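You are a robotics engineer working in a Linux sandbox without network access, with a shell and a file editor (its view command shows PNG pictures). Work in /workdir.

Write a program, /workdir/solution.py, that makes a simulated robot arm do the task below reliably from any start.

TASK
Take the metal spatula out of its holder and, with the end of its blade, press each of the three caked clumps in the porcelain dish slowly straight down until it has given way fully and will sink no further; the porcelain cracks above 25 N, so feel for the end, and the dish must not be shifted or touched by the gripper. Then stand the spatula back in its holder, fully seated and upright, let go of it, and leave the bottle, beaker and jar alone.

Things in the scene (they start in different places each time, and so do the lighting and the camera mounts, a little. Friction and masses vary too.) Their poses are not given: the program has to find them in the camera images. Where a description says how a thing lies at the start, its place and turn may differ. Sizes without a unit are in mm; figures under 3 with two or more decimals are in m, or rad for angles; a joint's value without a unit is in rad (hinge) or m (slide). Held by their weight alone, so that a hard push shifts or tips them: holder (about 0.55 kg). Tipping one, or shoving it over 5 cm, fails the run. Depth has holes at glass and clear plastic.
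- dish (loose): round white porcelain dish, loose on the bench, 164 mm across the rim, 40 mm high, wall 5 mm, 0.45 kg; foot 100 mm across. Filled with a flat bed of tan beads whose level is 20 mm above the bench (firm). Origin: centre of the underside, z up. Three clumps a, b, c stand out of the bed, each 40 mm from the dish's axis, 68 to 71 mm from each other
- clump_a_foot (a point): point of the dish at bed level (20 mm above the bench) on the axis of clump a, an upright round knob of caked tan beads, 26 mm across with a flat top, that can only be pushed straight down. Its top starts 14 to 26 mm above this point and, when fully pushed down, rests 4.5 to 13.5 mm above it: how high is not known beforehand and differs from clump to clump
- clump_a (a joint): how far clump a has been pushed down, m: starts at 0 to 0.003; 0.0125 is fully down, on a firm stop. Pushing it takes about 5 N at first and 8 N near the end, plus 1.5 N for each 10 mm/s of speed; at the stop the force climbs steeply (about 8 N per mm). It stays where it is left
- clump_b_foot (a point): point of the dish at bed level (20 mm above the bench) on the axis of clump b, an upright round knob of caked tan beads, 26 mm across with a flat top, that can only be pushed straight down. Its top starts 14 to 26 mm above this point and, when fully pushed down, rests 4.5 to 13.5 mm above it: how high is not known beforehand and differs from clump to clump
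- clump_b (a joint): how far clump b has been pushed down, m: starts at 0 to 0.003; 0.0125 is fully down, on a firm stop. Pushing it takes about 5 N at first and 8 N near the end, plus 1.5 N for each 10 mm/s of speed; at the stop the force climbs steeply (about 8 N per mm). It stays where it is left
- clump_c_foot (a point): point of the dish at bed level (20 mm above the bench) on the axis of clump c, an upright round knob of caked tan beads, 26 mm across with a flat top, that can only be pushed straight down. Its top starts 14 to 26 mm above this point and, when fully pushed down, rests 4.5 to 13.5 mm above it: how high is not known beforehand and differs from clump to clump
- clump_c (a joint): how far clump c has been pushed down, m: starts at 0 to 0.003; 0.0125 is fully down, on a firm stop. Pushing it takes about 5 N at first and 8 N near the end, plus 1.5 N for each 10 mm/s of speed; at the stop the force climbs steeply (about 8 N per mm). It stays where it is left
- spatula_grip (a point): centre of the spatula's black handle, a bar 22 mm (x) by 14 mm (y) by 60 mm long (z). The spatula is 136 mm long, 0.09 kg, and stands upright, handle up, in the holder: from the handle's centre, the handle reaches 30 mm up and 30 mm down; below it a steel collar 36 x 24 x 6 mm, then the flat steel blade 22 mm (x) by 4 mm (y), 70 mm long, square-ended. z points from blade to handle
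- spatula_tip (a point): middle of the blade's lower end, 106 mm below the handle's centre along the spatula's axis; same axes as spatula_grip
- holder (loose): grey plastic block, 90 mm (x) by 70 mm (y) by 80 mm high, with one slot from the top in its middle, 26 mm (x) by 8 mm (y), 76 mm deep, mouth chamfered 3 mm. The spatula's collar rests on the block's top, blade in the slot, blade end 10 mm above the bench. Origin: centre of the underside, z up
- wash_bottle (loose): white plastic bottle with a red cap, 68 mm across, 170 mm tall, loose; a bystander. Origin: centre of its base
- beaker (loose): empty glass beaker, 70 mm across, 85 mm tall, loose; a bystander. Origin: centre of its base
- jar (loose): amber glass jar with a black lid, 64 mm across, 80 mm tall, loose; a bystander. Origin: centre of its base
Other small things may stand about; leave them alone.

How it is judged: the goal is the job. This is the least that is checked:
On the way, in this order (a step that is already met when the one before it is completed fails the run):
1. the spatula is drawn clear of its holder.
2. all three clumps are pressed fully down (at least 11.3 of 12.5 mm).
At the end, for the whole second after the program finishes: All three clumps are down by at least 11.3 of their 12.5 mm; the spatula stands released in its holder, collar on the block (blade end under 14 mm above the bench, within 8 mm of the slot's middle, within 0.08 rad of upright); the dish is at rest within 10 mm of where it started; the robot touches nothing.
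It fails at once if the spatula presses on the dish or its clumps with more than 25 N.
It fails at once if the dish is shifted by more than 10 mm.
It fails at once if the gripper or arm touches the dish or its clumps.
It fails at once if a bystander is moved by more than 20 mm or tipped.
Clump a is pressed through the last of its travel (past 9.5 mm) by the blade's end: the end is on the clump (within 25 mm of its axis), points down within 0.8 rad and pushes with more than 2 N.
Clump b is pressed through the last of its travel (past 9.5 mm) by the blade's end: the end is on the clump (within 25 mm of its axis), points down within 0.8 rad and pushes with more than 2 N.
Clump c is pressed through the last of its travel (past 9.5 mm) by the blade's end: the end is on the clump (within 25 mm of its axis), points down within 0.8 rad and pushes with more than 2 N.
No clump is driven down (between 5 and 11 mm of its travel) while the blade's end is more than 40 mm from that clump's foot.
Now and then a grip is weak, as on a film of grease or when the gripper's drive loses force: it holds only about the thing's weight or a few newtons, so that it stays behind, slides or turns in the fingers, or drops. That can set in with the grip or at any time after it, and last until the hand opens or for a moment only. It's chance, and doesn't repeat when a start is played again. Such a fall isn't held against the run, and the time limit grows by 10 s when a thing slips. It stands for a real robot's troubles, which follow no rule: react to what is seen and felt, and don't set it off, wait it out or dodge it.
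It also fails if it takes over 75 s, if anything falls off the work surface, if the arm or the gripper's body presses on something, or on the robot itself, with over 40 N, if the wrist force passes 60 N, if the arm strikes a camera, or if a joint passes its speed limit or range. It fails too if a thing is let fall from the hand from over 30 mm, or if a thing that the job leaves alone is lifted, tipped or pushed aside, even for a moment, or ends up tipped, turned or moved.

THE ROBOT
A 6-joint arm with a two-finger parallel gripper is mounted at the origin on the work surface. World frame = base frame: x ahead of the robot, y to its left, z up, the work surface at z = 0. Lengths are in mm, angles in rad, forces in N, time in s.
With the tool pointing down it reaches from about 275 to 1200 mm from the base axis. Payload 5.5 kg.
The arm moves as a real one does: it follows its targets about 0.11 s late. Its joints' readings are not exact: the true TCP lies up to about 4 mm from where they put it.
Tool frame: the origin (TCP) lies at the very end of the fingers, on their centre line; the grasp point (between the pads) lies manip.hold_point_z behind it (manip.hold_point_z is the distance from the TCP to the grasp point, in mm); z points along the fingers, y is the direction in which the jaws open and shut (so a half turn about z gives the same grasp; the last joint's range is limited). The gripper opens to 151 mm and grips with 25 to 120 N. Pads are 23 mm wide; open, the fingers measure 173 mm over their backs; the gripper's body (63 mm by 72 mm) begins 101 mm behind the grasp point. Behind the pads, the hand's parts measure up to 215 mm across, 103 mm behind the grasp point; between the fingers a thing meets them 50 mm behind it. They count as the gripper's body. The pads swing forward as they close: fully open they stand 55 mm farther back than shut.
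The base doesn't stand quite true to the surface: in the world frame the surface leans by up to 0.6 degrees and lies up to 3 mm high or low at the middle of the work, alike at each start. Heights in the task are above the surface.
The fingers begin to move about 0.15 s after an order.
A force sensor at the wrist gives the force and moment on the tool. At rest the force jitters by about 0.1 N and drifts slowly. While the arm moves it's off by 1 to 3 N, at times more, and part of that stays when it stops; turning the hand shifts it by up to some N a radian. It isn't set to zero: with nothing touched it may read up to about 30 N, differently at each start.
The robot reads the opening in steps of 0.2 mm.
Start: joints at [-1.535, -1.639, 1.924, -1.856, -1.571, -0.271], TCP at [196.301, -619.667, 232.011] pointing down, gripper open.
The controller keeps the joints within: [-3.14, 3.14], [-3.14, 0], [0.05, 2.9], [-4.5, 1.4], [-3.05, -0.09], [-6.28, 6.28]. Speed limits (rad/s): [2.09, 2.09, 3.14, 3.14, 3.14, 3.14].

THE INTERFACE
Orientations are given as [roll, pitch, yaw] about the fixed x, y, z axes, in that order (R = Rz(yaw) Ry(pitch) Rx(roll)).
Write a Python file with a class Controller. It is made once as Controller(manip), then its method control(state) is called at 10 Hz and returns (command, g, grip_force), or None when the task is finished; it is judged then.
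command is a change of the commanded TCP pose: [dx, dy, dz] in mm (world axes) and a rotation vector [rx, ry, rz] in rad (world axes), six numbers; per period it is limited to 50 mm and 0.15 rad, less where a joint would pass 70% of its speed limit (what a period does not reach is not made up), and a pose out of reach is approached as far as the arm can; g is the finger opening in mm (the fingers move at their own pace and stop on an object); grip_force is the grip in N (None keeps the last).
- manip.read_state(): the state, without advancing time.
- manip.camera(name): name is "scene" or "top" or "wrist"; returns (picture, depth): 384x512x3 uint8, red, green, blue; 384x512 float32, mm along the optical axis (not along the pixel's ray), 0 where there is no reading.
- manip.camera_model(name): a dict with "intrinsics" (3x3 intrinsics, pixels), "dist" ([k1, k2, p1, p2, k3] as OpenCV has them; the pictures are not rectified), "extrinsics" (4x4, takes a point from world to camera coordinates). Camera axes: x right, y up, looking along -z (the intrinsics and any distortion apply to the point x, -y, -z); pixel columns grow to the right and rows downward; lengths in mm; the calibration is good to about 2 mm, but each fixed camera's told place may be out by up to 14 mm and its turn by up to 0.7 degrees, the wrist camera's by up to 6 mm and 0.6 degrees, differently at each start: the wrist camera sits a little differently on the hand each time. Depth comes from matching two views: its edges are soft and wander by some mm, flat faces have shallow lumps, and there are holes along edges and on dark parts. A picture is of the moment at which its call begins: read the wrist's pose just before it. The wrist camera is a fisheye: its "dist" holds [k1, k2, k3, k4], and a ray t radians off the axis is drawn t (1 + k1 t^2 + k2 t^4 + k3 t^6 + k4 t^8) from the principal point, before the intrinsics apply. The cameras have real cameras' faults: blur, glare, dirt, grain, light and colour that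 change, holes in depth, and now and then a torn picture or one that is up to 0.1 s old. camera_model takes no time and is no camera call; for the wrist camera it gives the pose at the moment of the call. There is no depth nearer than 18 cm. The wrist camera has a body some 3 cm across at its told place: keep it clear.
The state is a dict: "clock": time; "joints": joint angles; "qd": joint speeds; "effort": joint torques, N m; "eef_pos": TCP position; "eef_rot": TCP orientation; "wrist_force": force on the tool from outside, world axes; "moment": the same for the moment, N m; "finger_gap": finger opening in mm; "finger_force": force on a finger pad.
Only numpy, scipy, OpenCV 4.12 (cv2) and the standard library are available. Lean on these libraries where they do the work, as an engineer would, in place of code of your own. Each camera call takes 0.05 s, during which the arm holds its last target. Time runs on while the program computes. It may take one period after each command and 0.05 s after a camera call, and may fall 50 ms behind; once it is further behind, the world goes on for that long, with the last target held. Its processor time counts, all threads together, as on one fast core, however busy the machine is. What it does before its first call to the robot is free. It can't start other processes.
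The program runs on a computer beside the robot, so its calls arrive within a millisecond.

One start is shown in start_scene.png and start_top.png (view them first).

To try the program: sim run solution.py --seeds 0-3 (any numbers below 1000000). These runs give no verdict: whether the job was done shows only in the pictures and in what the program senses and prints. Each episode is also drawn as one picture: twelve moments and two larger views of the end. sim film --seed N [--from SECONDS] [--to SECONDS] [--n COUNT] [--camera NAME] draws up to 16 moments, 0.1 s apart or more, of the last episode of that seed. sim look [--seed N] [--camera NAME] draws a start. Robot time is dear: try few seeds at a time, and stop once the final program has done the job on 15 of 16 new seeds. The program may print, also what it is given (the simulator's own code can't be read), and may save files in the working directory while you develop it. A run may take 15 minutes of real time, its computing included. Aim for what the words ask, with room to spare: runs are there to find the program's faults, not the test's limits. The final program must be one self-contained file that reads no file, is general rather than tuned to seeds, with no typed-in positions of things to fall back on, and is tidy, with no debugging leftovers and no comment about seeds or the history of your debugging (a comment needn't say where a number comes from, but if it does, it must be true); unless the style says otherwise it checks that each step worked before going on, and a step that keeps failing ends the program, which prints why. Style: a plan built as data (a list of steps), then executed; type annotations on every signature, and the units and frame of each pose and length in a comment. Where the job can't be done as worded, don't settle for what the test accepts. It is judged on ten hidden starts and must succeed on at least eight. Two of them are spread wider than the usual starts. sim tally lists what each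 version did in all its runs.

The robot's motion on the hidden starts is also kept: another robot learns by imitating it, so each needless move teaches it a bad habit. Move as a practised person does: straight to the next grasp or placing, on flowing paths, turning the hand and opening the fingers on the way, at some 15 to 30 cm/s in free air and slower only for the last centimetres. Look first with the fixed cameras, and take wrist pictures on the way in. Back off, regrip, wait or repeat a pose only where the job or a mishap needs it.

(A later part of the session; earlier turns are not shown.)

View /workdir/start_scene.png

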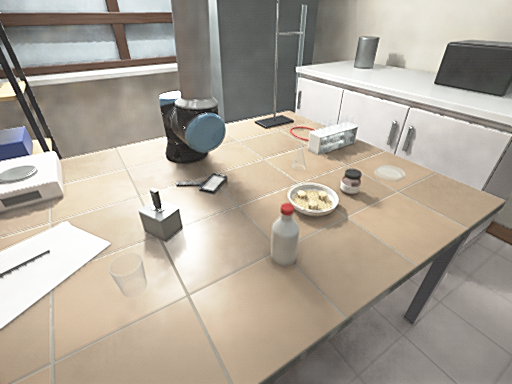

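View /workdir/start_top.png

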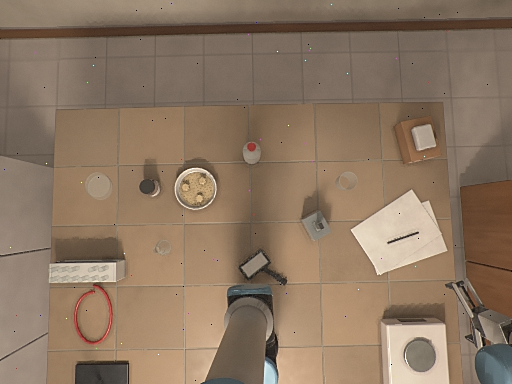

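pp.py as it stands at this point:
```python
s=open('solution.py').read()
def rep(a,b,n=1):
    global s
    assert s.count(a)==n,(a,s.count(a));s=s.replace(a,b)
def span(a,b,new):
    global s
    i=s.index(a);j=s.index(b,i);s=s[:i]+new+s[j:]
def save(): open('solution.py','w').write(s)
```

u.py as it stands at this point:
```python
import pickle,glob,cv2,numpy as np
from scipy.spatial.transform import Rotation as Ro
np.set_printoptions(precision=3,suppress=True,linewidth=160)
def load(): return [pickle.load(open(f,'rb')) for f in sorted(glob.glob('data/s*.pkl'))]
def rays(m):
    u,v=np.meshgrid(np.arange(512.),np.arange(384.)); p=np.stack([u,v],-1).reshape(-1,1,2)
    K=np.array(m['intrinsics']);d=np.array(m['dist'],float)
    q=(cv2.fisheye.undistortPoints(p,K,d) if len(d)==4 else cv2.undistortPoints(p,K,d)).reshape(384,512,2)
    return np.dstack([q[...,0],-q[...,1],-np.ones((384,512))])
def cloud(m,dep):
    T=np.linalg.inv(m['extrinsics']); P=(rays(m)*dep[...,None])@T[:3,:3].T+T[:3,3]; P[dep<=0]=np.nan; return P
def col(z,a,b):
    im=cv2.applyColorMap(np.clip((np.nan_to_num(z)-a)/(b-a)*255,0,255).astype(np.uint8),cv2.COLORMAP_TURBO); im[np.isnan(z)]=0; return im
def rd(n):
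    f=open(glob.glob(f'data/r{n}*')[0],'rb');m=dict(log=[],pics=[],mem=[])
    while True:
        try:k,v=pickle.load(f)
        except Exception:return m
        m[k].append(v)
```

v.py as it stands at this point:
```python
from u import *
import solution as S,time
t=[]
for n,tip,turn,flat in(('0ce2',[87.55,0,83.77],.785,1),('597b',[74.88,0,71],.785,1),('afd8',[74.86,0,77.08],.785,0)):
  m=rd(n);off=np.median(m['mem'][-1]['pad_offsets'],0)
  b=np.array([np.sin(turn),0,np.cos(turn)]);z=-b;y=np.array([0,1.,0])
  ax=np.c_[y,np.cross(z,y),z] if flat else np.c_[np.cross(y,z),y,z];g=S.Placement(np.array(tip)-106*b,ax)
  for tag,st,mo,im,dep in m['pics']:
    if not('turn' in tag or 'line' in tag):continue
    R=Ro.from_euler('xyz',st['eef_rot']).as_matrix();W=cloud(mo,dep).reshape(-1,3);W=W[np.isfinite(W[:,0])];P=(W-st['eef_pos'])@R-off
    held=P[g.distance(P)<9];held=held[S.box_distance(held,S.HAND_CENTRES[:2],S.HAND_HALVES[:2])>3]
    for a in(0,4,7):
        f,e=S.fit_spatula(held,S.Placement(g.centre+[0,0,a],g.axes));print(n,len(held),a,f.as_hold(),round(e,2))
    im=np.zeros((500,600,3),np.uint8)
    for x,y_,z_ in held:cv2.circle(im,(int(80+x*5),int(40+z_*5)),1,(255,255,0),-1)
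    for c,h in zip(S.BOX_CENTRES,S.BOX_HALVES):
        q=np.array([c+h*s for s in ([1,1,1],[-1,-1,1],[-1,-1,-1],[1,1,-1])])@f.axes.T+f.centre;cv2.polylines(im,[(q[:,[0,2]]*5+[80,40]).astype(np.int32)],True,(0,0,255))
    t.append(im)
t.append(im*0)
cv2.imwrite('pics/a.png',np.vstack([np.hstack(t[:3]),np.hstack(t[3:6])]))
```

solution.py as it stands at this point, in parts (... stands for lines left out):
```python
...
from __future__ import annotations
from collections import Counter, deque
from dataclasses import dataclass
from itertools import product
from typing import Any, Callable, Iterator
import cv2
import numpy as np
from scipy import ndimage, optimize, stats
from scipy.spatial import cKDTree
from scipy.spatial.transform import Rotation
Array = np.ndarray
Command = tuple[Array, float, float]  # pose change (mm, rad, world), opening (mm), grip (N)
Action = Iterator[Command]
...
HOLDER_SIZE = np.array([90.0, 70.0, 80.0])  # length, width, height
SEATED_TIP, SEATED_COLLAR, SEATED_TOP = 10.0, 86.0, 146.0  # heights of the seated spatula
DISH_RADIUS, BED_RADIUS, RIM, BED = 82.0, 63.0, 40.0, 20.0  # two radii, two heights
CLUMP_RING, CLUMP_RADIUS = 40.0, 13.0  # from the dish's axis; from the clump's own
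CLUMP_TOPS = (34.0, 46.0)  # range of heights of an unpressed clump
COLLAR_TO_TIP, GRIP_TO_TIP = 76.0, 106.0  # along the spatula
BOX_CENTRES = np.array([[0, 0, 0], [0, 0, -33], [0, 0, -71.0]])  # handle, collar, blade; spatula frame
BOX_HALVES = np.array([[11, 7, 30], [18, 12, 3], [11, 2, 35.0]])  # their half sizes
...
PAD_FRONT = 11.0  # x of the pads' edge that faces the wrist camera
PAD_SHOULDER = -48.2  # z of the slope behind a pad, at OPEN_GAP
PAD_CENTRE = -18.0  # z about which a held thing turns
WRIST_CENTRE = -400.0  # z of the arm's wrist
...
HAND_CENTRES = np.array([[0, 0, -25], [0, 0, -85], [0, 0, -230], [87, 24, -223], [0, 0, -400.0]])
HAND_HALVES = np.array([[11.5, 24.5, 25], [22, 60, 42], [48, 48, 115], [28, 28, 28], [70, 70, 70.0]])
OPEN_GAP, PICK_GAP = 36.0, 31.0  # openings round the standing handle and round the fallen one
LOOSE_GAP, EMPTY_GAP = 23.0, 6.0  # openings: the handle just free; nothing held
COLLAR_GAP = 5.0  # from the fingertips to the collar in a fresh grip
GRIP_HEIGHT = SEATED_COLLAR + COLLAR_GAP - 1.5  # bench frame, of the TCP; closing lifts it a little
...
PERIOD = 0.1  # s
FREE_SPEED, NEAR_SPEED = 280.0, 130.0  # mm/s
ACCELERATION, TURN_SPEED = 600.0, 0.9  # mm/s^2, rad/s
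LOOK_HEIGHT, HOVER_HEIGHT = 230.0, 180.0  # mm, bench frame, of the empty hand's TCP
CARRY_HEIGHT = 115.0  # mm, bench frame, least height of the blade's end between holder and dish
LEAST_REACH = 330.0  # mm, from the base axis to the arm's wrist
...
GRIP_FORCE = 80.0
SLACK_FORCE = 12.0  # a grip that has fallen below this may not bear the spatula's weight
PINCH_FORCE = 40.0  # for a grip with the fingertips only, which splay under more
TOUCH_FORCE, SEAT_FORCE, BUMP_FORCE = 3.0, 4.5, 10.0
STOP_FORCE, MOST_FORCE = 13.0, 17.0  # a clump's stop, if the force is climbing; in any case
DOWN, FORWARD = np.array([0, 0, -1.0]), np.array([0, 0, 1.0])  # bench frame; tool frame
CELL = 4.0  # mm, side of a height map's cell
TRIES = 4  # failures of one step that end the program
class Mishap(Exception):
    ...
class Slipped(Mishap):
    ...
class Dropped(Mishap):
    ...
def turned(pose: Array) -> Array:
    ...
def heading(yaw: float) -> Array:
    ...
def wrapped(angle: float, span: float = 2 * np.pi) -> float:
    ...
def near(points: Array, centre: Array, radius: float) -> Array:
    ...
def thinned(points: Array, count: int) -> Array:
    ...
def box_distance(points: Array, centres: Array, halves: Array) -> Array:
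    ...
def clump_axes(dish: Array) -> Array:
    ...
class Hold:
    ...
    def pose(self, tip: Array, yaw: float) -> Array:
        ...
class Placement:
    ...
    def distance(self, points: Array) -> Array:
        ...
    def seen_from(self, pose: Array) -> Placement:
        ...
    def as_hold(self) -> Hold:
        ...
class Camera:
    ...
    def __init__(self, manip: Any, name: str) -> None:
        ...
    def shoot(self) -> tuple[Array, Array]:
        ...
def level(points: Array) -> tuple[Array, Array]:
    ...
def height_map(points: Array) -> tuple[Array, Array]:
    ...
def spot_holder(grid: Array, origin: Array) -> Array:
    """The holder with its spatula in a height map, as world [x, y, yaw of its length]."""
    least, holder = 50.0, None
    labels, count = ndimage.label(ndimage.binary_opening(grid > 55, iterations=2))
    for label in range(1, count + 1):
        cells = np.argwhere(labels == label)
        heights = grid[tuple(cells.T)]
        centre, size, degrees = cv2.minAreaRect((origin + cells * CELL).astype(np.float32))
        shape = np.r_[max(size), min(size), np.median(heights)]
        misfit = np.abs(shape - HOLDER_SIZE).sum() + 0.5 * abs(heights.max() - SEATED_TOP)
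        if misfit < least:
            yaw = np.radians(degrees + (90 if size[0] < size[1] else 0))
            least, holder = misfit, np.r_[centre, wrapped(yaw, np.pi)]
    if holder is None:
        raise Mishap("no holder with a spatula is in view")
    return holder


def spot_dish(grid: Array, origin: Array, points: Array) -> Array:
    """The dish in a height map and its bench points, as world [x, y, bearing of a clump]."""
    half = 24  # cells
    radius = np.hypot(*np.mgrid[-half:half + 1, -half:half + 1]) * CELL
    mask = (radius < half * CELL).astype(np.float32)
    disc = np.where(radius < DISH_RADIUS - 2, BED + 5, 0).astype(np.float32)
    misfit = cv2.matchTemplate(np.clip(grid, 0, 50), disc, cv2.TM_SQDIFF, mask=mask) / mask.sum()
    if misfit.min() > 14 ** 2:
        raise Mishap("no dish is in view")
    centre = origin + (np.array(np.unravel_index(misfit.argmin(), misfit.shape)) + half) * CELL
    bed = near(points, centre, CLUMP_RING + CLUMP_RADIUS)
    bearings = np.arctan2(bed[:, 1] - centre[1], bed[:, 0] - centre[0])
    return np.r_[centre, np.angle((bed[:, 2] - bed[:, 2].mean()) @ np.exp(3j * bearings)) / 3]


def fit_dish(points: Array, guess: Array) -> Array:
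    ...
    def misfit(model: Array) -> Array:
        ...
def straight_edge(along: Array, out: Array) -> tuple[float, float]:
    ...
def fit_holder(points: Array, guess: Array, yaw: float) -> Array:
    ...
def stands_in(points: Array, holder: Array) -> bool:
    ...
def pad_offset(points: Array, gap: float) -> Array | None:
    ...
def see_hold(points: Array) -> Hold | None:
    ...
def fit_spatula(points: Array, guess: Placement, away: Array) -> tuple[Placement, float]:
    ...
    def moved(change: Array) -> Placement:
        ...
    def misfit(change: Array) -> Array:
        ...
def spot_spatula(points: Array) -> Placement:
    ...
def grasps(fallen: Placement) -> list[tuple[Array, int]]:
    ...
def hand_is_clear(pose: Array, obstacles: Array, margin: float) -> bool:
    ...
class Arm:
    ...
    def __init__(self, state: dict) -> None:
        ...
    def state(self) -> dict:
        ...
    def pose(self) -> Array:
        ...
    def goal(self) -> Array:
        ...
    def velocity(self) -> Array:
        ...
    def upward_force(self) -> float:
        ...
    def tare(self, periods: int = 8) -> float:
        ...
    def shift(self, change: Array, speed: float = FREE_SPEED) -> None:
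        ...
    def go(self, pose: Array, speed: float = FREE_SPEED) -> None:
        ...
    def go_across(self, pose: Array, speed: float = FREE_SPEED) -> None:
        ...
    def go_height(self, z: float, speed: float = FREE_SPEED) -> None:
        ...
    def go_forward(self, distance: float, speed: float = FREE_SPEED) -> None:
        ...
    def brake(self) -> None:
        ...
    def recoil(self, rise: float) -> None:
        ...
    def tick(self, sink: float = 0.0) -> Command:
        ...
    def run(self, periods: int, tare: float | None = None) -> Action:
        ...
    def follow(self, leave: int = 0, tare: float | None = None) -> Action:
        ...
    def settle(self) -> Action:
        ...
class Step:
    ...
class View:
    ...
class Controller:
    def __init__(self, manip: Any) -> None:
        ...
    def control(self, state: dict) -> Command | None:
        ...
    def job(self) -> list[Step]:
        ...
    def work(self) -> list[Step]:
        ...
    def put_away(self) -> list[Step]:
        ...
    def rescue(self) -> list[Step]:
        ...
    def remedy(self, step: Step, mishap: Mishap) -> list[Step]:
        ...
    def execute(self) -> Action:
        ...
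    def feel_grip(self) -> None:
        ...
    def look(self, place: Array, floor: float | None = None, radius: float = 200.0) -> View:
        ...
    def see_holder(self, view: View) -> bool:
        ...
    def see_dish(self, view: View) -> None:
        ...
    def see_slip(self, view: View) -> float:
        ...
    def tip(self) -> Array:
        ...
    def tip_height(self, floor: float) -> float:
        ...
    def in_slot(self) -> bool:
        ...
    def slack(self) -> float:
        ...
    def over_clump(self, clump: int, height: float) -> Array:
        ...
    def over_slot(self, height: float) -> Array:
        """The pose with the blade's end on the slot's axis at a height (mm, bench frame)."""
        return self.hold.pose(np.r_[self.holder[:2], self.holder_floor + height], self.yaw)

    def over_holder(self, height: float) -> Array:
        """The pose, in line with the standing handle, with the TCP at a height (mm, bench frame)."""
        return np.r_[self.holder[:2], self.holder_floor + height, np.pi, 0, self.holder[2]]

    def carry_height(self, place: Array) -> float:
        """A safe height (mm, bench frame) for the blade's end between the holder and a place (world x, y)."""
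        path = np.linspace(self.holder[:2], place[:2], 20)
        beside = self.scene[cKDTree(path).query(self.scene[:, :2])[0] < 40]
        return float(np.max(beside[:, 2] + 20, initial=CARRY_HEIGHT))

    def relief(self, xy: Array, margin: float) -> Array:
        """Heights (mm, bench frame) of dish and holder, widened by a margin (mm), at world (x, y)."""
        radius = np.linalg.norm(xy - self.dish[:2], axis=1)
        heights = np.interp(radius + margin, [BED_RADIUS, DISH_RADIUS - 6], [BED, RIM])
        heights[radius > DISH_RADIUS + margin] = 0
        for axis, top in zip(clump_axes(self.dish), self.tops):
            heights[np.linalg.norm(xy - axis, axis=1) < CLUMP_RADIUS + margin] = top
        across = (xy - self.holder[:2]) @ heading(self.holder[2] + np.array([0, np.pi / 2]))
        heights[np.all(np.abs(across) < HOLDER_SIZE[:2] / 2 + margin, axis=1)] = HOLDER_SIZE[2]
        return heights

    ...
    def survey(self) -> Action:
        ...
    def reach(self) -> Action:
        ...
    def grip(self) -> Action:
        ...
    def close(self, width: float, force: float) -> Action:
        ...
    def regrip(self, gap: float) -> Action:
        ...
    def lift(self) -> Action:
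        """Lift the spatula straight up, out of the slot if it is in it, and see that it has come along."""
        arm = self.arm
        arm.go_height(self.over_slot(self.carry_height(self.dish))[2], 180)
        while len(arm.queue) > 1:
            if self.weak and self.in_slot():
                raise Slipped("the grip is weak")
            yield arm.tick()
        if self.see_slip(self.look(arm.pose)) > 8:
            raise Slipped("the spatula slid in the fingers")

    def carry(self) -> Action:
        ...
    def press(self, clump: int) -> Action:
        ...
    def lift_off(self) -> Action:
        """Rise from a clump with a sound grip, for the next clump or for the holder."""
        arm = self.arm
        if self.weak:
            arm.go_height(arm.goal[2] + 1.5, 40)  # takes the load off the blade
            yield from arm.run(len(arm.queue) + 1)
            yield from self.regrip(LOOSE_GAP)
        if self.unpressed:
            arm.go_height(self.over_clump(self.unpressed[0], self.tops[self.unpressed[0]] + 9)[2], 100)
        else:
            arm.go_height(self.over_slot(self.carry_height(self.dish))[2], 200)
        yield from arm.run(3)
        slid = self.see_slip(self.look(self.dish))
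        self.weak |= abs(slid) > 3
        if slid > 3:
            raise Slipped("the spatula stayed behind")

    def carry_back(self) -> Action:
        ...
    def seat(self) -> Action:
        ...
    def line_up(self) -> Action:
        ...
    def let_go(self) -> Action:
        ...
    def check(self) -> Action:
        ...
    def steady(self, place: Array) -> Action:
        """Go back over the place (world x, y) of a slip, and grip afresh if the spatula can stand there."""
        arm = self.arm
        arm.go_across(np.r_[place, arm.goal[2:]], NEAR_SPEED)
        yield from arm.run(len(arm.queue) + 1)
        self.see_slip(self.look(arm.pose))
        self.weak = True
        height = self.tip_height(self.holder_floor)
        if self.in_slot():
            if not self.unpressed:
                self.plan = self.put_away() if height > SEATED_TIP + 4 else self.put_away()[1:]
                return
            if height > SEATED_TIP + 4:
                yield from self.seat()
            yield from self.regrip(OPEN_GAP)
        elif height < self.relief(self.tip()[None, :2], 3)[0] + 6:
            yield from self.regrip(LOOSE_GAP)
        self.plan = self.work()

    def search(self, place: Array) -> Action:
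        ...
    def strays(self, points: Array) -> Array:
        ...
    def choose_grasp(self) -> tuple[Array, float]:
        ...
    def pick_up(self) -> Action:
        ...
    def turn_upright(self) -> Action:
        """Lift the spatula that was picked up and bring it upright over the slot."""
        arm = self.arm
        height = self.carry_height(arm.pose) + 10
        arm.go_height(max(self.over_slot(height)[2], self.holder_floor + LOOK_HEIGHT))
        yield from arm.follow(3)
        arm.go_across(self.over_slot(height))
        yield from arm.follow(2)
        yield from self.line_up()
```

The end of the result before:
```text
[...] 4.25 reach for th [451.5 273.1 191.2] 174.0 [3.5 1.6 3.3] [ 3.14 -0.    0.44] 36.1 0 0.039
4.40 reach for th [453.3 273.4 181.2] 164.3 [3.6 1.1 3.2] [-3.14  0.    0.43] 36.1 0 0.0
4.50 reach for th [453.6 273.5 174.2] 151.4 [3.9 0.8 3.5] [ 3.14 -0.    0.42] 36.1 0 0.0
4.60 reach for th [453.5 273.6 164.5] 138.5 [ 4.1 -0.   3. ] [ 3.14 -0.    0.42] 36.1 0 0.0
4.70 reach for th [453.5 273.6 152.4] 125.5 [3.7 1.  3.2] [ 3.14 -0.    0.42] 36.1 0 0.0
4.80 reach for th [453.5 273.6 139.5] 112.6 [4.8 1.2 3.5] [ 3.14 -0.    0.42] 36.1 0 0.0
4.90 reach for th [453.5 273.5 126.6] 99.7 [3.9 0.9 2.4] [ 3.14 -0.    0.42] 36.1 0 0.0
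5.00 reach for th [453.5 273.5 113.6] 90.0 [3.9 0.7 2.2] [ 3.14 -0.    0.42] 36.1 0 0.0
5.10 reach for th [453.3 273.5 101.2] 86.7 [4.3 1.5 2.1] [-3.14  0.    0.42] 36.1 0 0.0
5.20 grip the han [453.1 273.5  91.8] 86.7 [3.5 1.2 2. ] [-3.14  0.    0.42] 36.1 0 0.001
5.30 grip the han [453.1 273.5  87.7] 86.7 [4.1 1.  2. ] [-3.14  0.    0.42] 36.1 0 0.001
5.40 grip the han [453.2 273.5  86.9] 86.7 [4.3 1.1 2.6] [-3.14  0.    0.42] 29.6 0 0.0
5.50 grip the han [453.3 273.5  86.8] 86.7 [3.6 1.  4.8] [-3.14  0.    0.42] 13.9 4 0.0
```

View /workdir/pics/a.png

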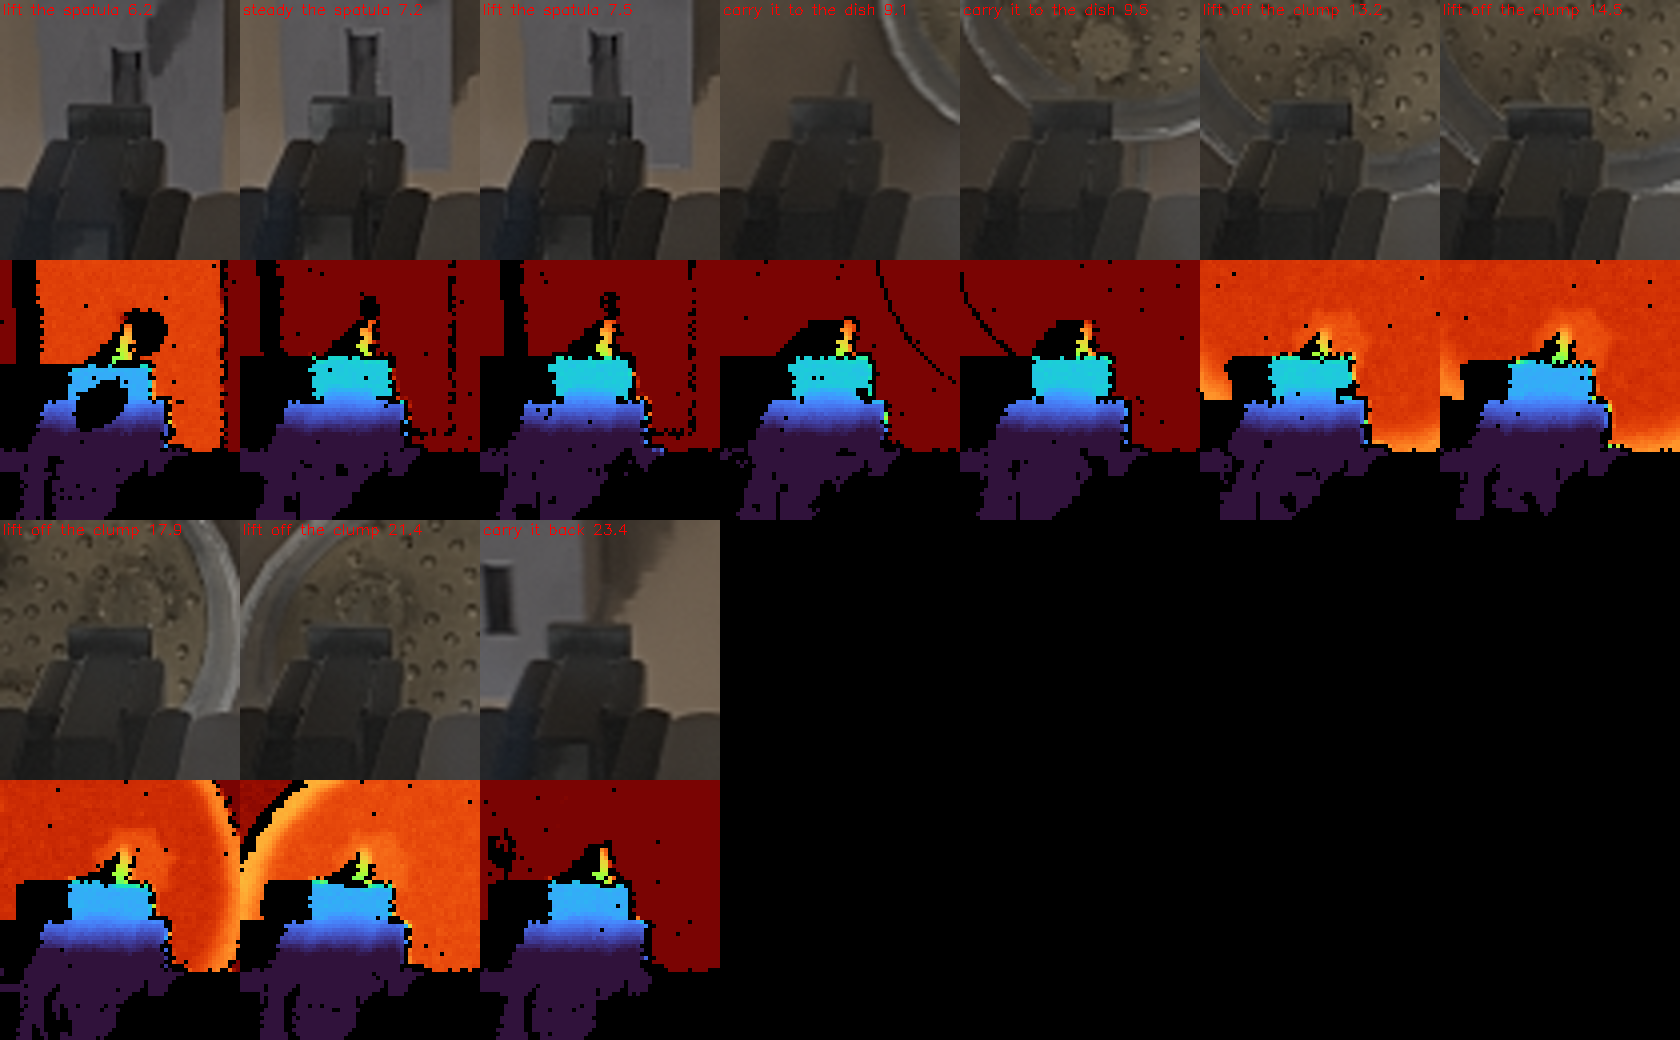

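```bash
cd /workdir; cat > p4.py <<'E'
from pp import *
rep('''    labels, count = ndimage.label(ndimage.binary_opening(grid > 55, iterations=2))
''','''    cores, count = ndimage.label(ndimage.distance_transform_edt(grid > 55) * CELL > 22)
    apart, nearest = ndimage.distance_transform_edt(cores == 0, return_indices=True)
    labels = cores[tuple(nearest)] * ((grid > 55) & (apart * CELL < 36))  # parts things that stand close
''')
rep("misfit.min() > 14 ** 2","misfit.min() > 16 ** 2")
span("    def carry_height(self","    def relief(self",'''    def carry_height(self, places: Array | None = None) -> float:
        """A safe height (mm, bench frame) for the blade's end between the holder and places (world x, y).

        The places are the clumps unless given.
        """
        places = clump_axes(self.dish) if places is None else places
        paths = np.linspace(self.holder[:2], places, 25).reshape(-1, 2)
        beside = self.scene[cKDTree(paths).query(self.scene[:, :2])[0] < 35]
        return float(np.max(beside[:, 2] + 20, initial=CARRY_HEIGHT))

''')
s2=None
rep("self.carry_height(self.dish)","self.carry_height()",3)
rep("self.carry_height(arm.pose)","self.carry_height(arm.pose[None, :2])")
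rep('''        """Go back over the place (world x, y) of a slip, and grip afresh if the spatula can stand there."""
        arm = self.arm
        arm.go_across(np.r_[place, arm.goal[2:]], NEAR_SPEED)
        yield from arm.run(len(arm.queue) + 1)
''','''        """Stop after a slip at a place (world x, y), and grip afresh if the spatula can stand there."""
        arm = self.arm
        yield arm.tick()
        if arm.state["finger_force"] < SLACK_FORCE:  # the blade's end will have come down at that place
            arm.go_across(np.r_[place, arm.goal[2:]], NEAR_SPEED)
        yield from arm.run(len(arm.queue) + 1)
''')
save()
E
python3 p4.py; cat > v.py <<'E'
from u import *
import solution as S,time,os
rng=np.random.default_rng(0);ok=[]
for f in sorted(glob.glob('data/r*.pkl')):
  m=rd(os.path.basename(f)[1:5]);tag,st,mo,im,dep=m['pics'][0]
  class M:
    camera_model=lambda s,n:mo if n=='top' else m['pics'][1][2]
    camera=lambda s,n:(im,dep)
    read_state=lambda s:st
  c=S.Controller(M());list(c.survey());mem=m['mem'][-1];r=[]
  for k in range(8):
    p=c.holder[:2]+rng.uniform(.2,.8)*(c.dish[:2]-c.holder[:2])+rng.normal(0,50,2);a=rng.uniform(-np.pi,np.pi)
    z=np.r_[np.cos(a)*.99,np.sin(a)*.99,.137];x=np.cross(z,[0,0,1]);x/=np.linalg.norm(x)
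    if c.relief(p+np.linspace(-106,30,9)[:,None]*z[:2],14).max()>0:continue
    c.fallen=S.Placement(np.r_[p,16.3],np.c_[x,np.cross(z,x),z])
    try:g=c.choose_grasp();r.append(1)
    except S.Mishap:r.append(0);print('   no',p,a)
  ok+=r;print(f[6:10],c.holder,c.holder-mem['holder'],c.carry_height(),r)
print(np.mean(ok),len(ok))
E
python3 v.py
```

```text
0382 [592.151 139.7     0.412] [2.957 5.583 0.002] 115.0 [1]
0827 [527.316 205.252   0.552] [-2.617 -4.652 -0.033] 115.0 [1, 1, 1, 1, 1, 1]
0ce2 [586.824  65.6    -0.464] [ 4.349 -6.62  -0.056] 115.0 []
0ec0 [446.348 271.887   0.405] [-7.143 -2.106 -0.014] 115.0 [1, 1, 1, 1, 1]
1341 [670.004 136.035   0.245] [ 0.293 19.84  -0.036] 115.0 [1, 1, 1]
1e4c [ 554.421 -237.175   -0.464] [-4.473  2.755 -0.091] 115.0 [1, 1, 1, 1]
   no [587.498 -28.9  ] 2.609557403893888
1f1a [586.824  65.6    -0.464] [ 7.63  -5.983 -0.063] 115.0 [1, 0]
   no [607.125  31.387] 0.04693451802005333
   no [513.821  67.036] 1.8799062969936164
2ffe [597.702 109.544  -0.588] [12.758 14.132  0.007] 115.0 [0, 1, 1, 0]
   no [494.666  54.989] 0.023103141687882633
3ea0 [606.549 234.607   0.091] [ 9.181 18.898  0.043] 115.0 [1, 1, 1, 1, 0, 1]
   no [604.794  72.816] 0.40471769125890367
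50cc [616.055 161.645   0.091] [ 9.776 13.664  0.004] 115.0 [1, 1, 1, 1, 1, 0]
597b [ 566.714 -137.235   -0.142] [ 5.094 -5.956  0.007] 115.0 [1, 1, 1, 1, 1, 1]
5982 [428.003 142.005  -0.464] [ 0.152 16.371  0.004] 115.0 [1, 1, 1, 1]
5f9c [ 416.929 -131.187    0.091] [-13.028  13.917  -0.048] 115.0 [1, 1, 1]
   no [532.894  21.618] 0.22555962687496578
6207 [558.013 -97.975  -0.464] [15.224 13.546 -0.003] 115.0 [0, 1, 1]
   no [544.48  -66.852] -0.6387765716020772
   no [488.665 -89.557] 0.48322497323790925
630a [ 566.714 -137.235   -0.142] [ 4.701 -6.188  0.019] 115.0 [1, 1, 1, 1, 1, 0, 0, 1]
71e6 [ 568.629 -145.346   -0.381] [-10.574   1.549   0.068] 115.0 [1, 1, 1]
   no [ 445.102 -164.534] 0.07633516989720857
8b63 [ 478.005 -235.992   -0.091] [4.369 3.369 0.105] 115.0 [1, 1, 0, 1, 1, 1, 1]
   no [570.305  92.116] -1.4410586306167388
9c43 [662.618  82.928   0.519] [ 0.369 -0.646  0.   ] 115.0 [0]
ae76 [ 472.81  -291.567    0.464] [2.686 0.183 0.049] 115.0 [1, 1, 1, 1]
   no [ 445.264 -166.386] 2.7522005357061996
aea2 [495.325 164.214  -0.574] [ 0.223  7.599 -0.028] 115.0 [1, 1, 0, 1, 1, 1, 1, 1]
   no [584.403  -2.775] 1.8558401634744168
afd8 [662.618  82.928   0.519] [18.846 10.087  0.016] 115.0 [1, 0]
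bb0c [ 577.476 -154.681   -0.197] [ 2.964 -6.166 -0.007] 115.0 [1, 1, 1, 1, 1]
0.8681318681318682 91
```

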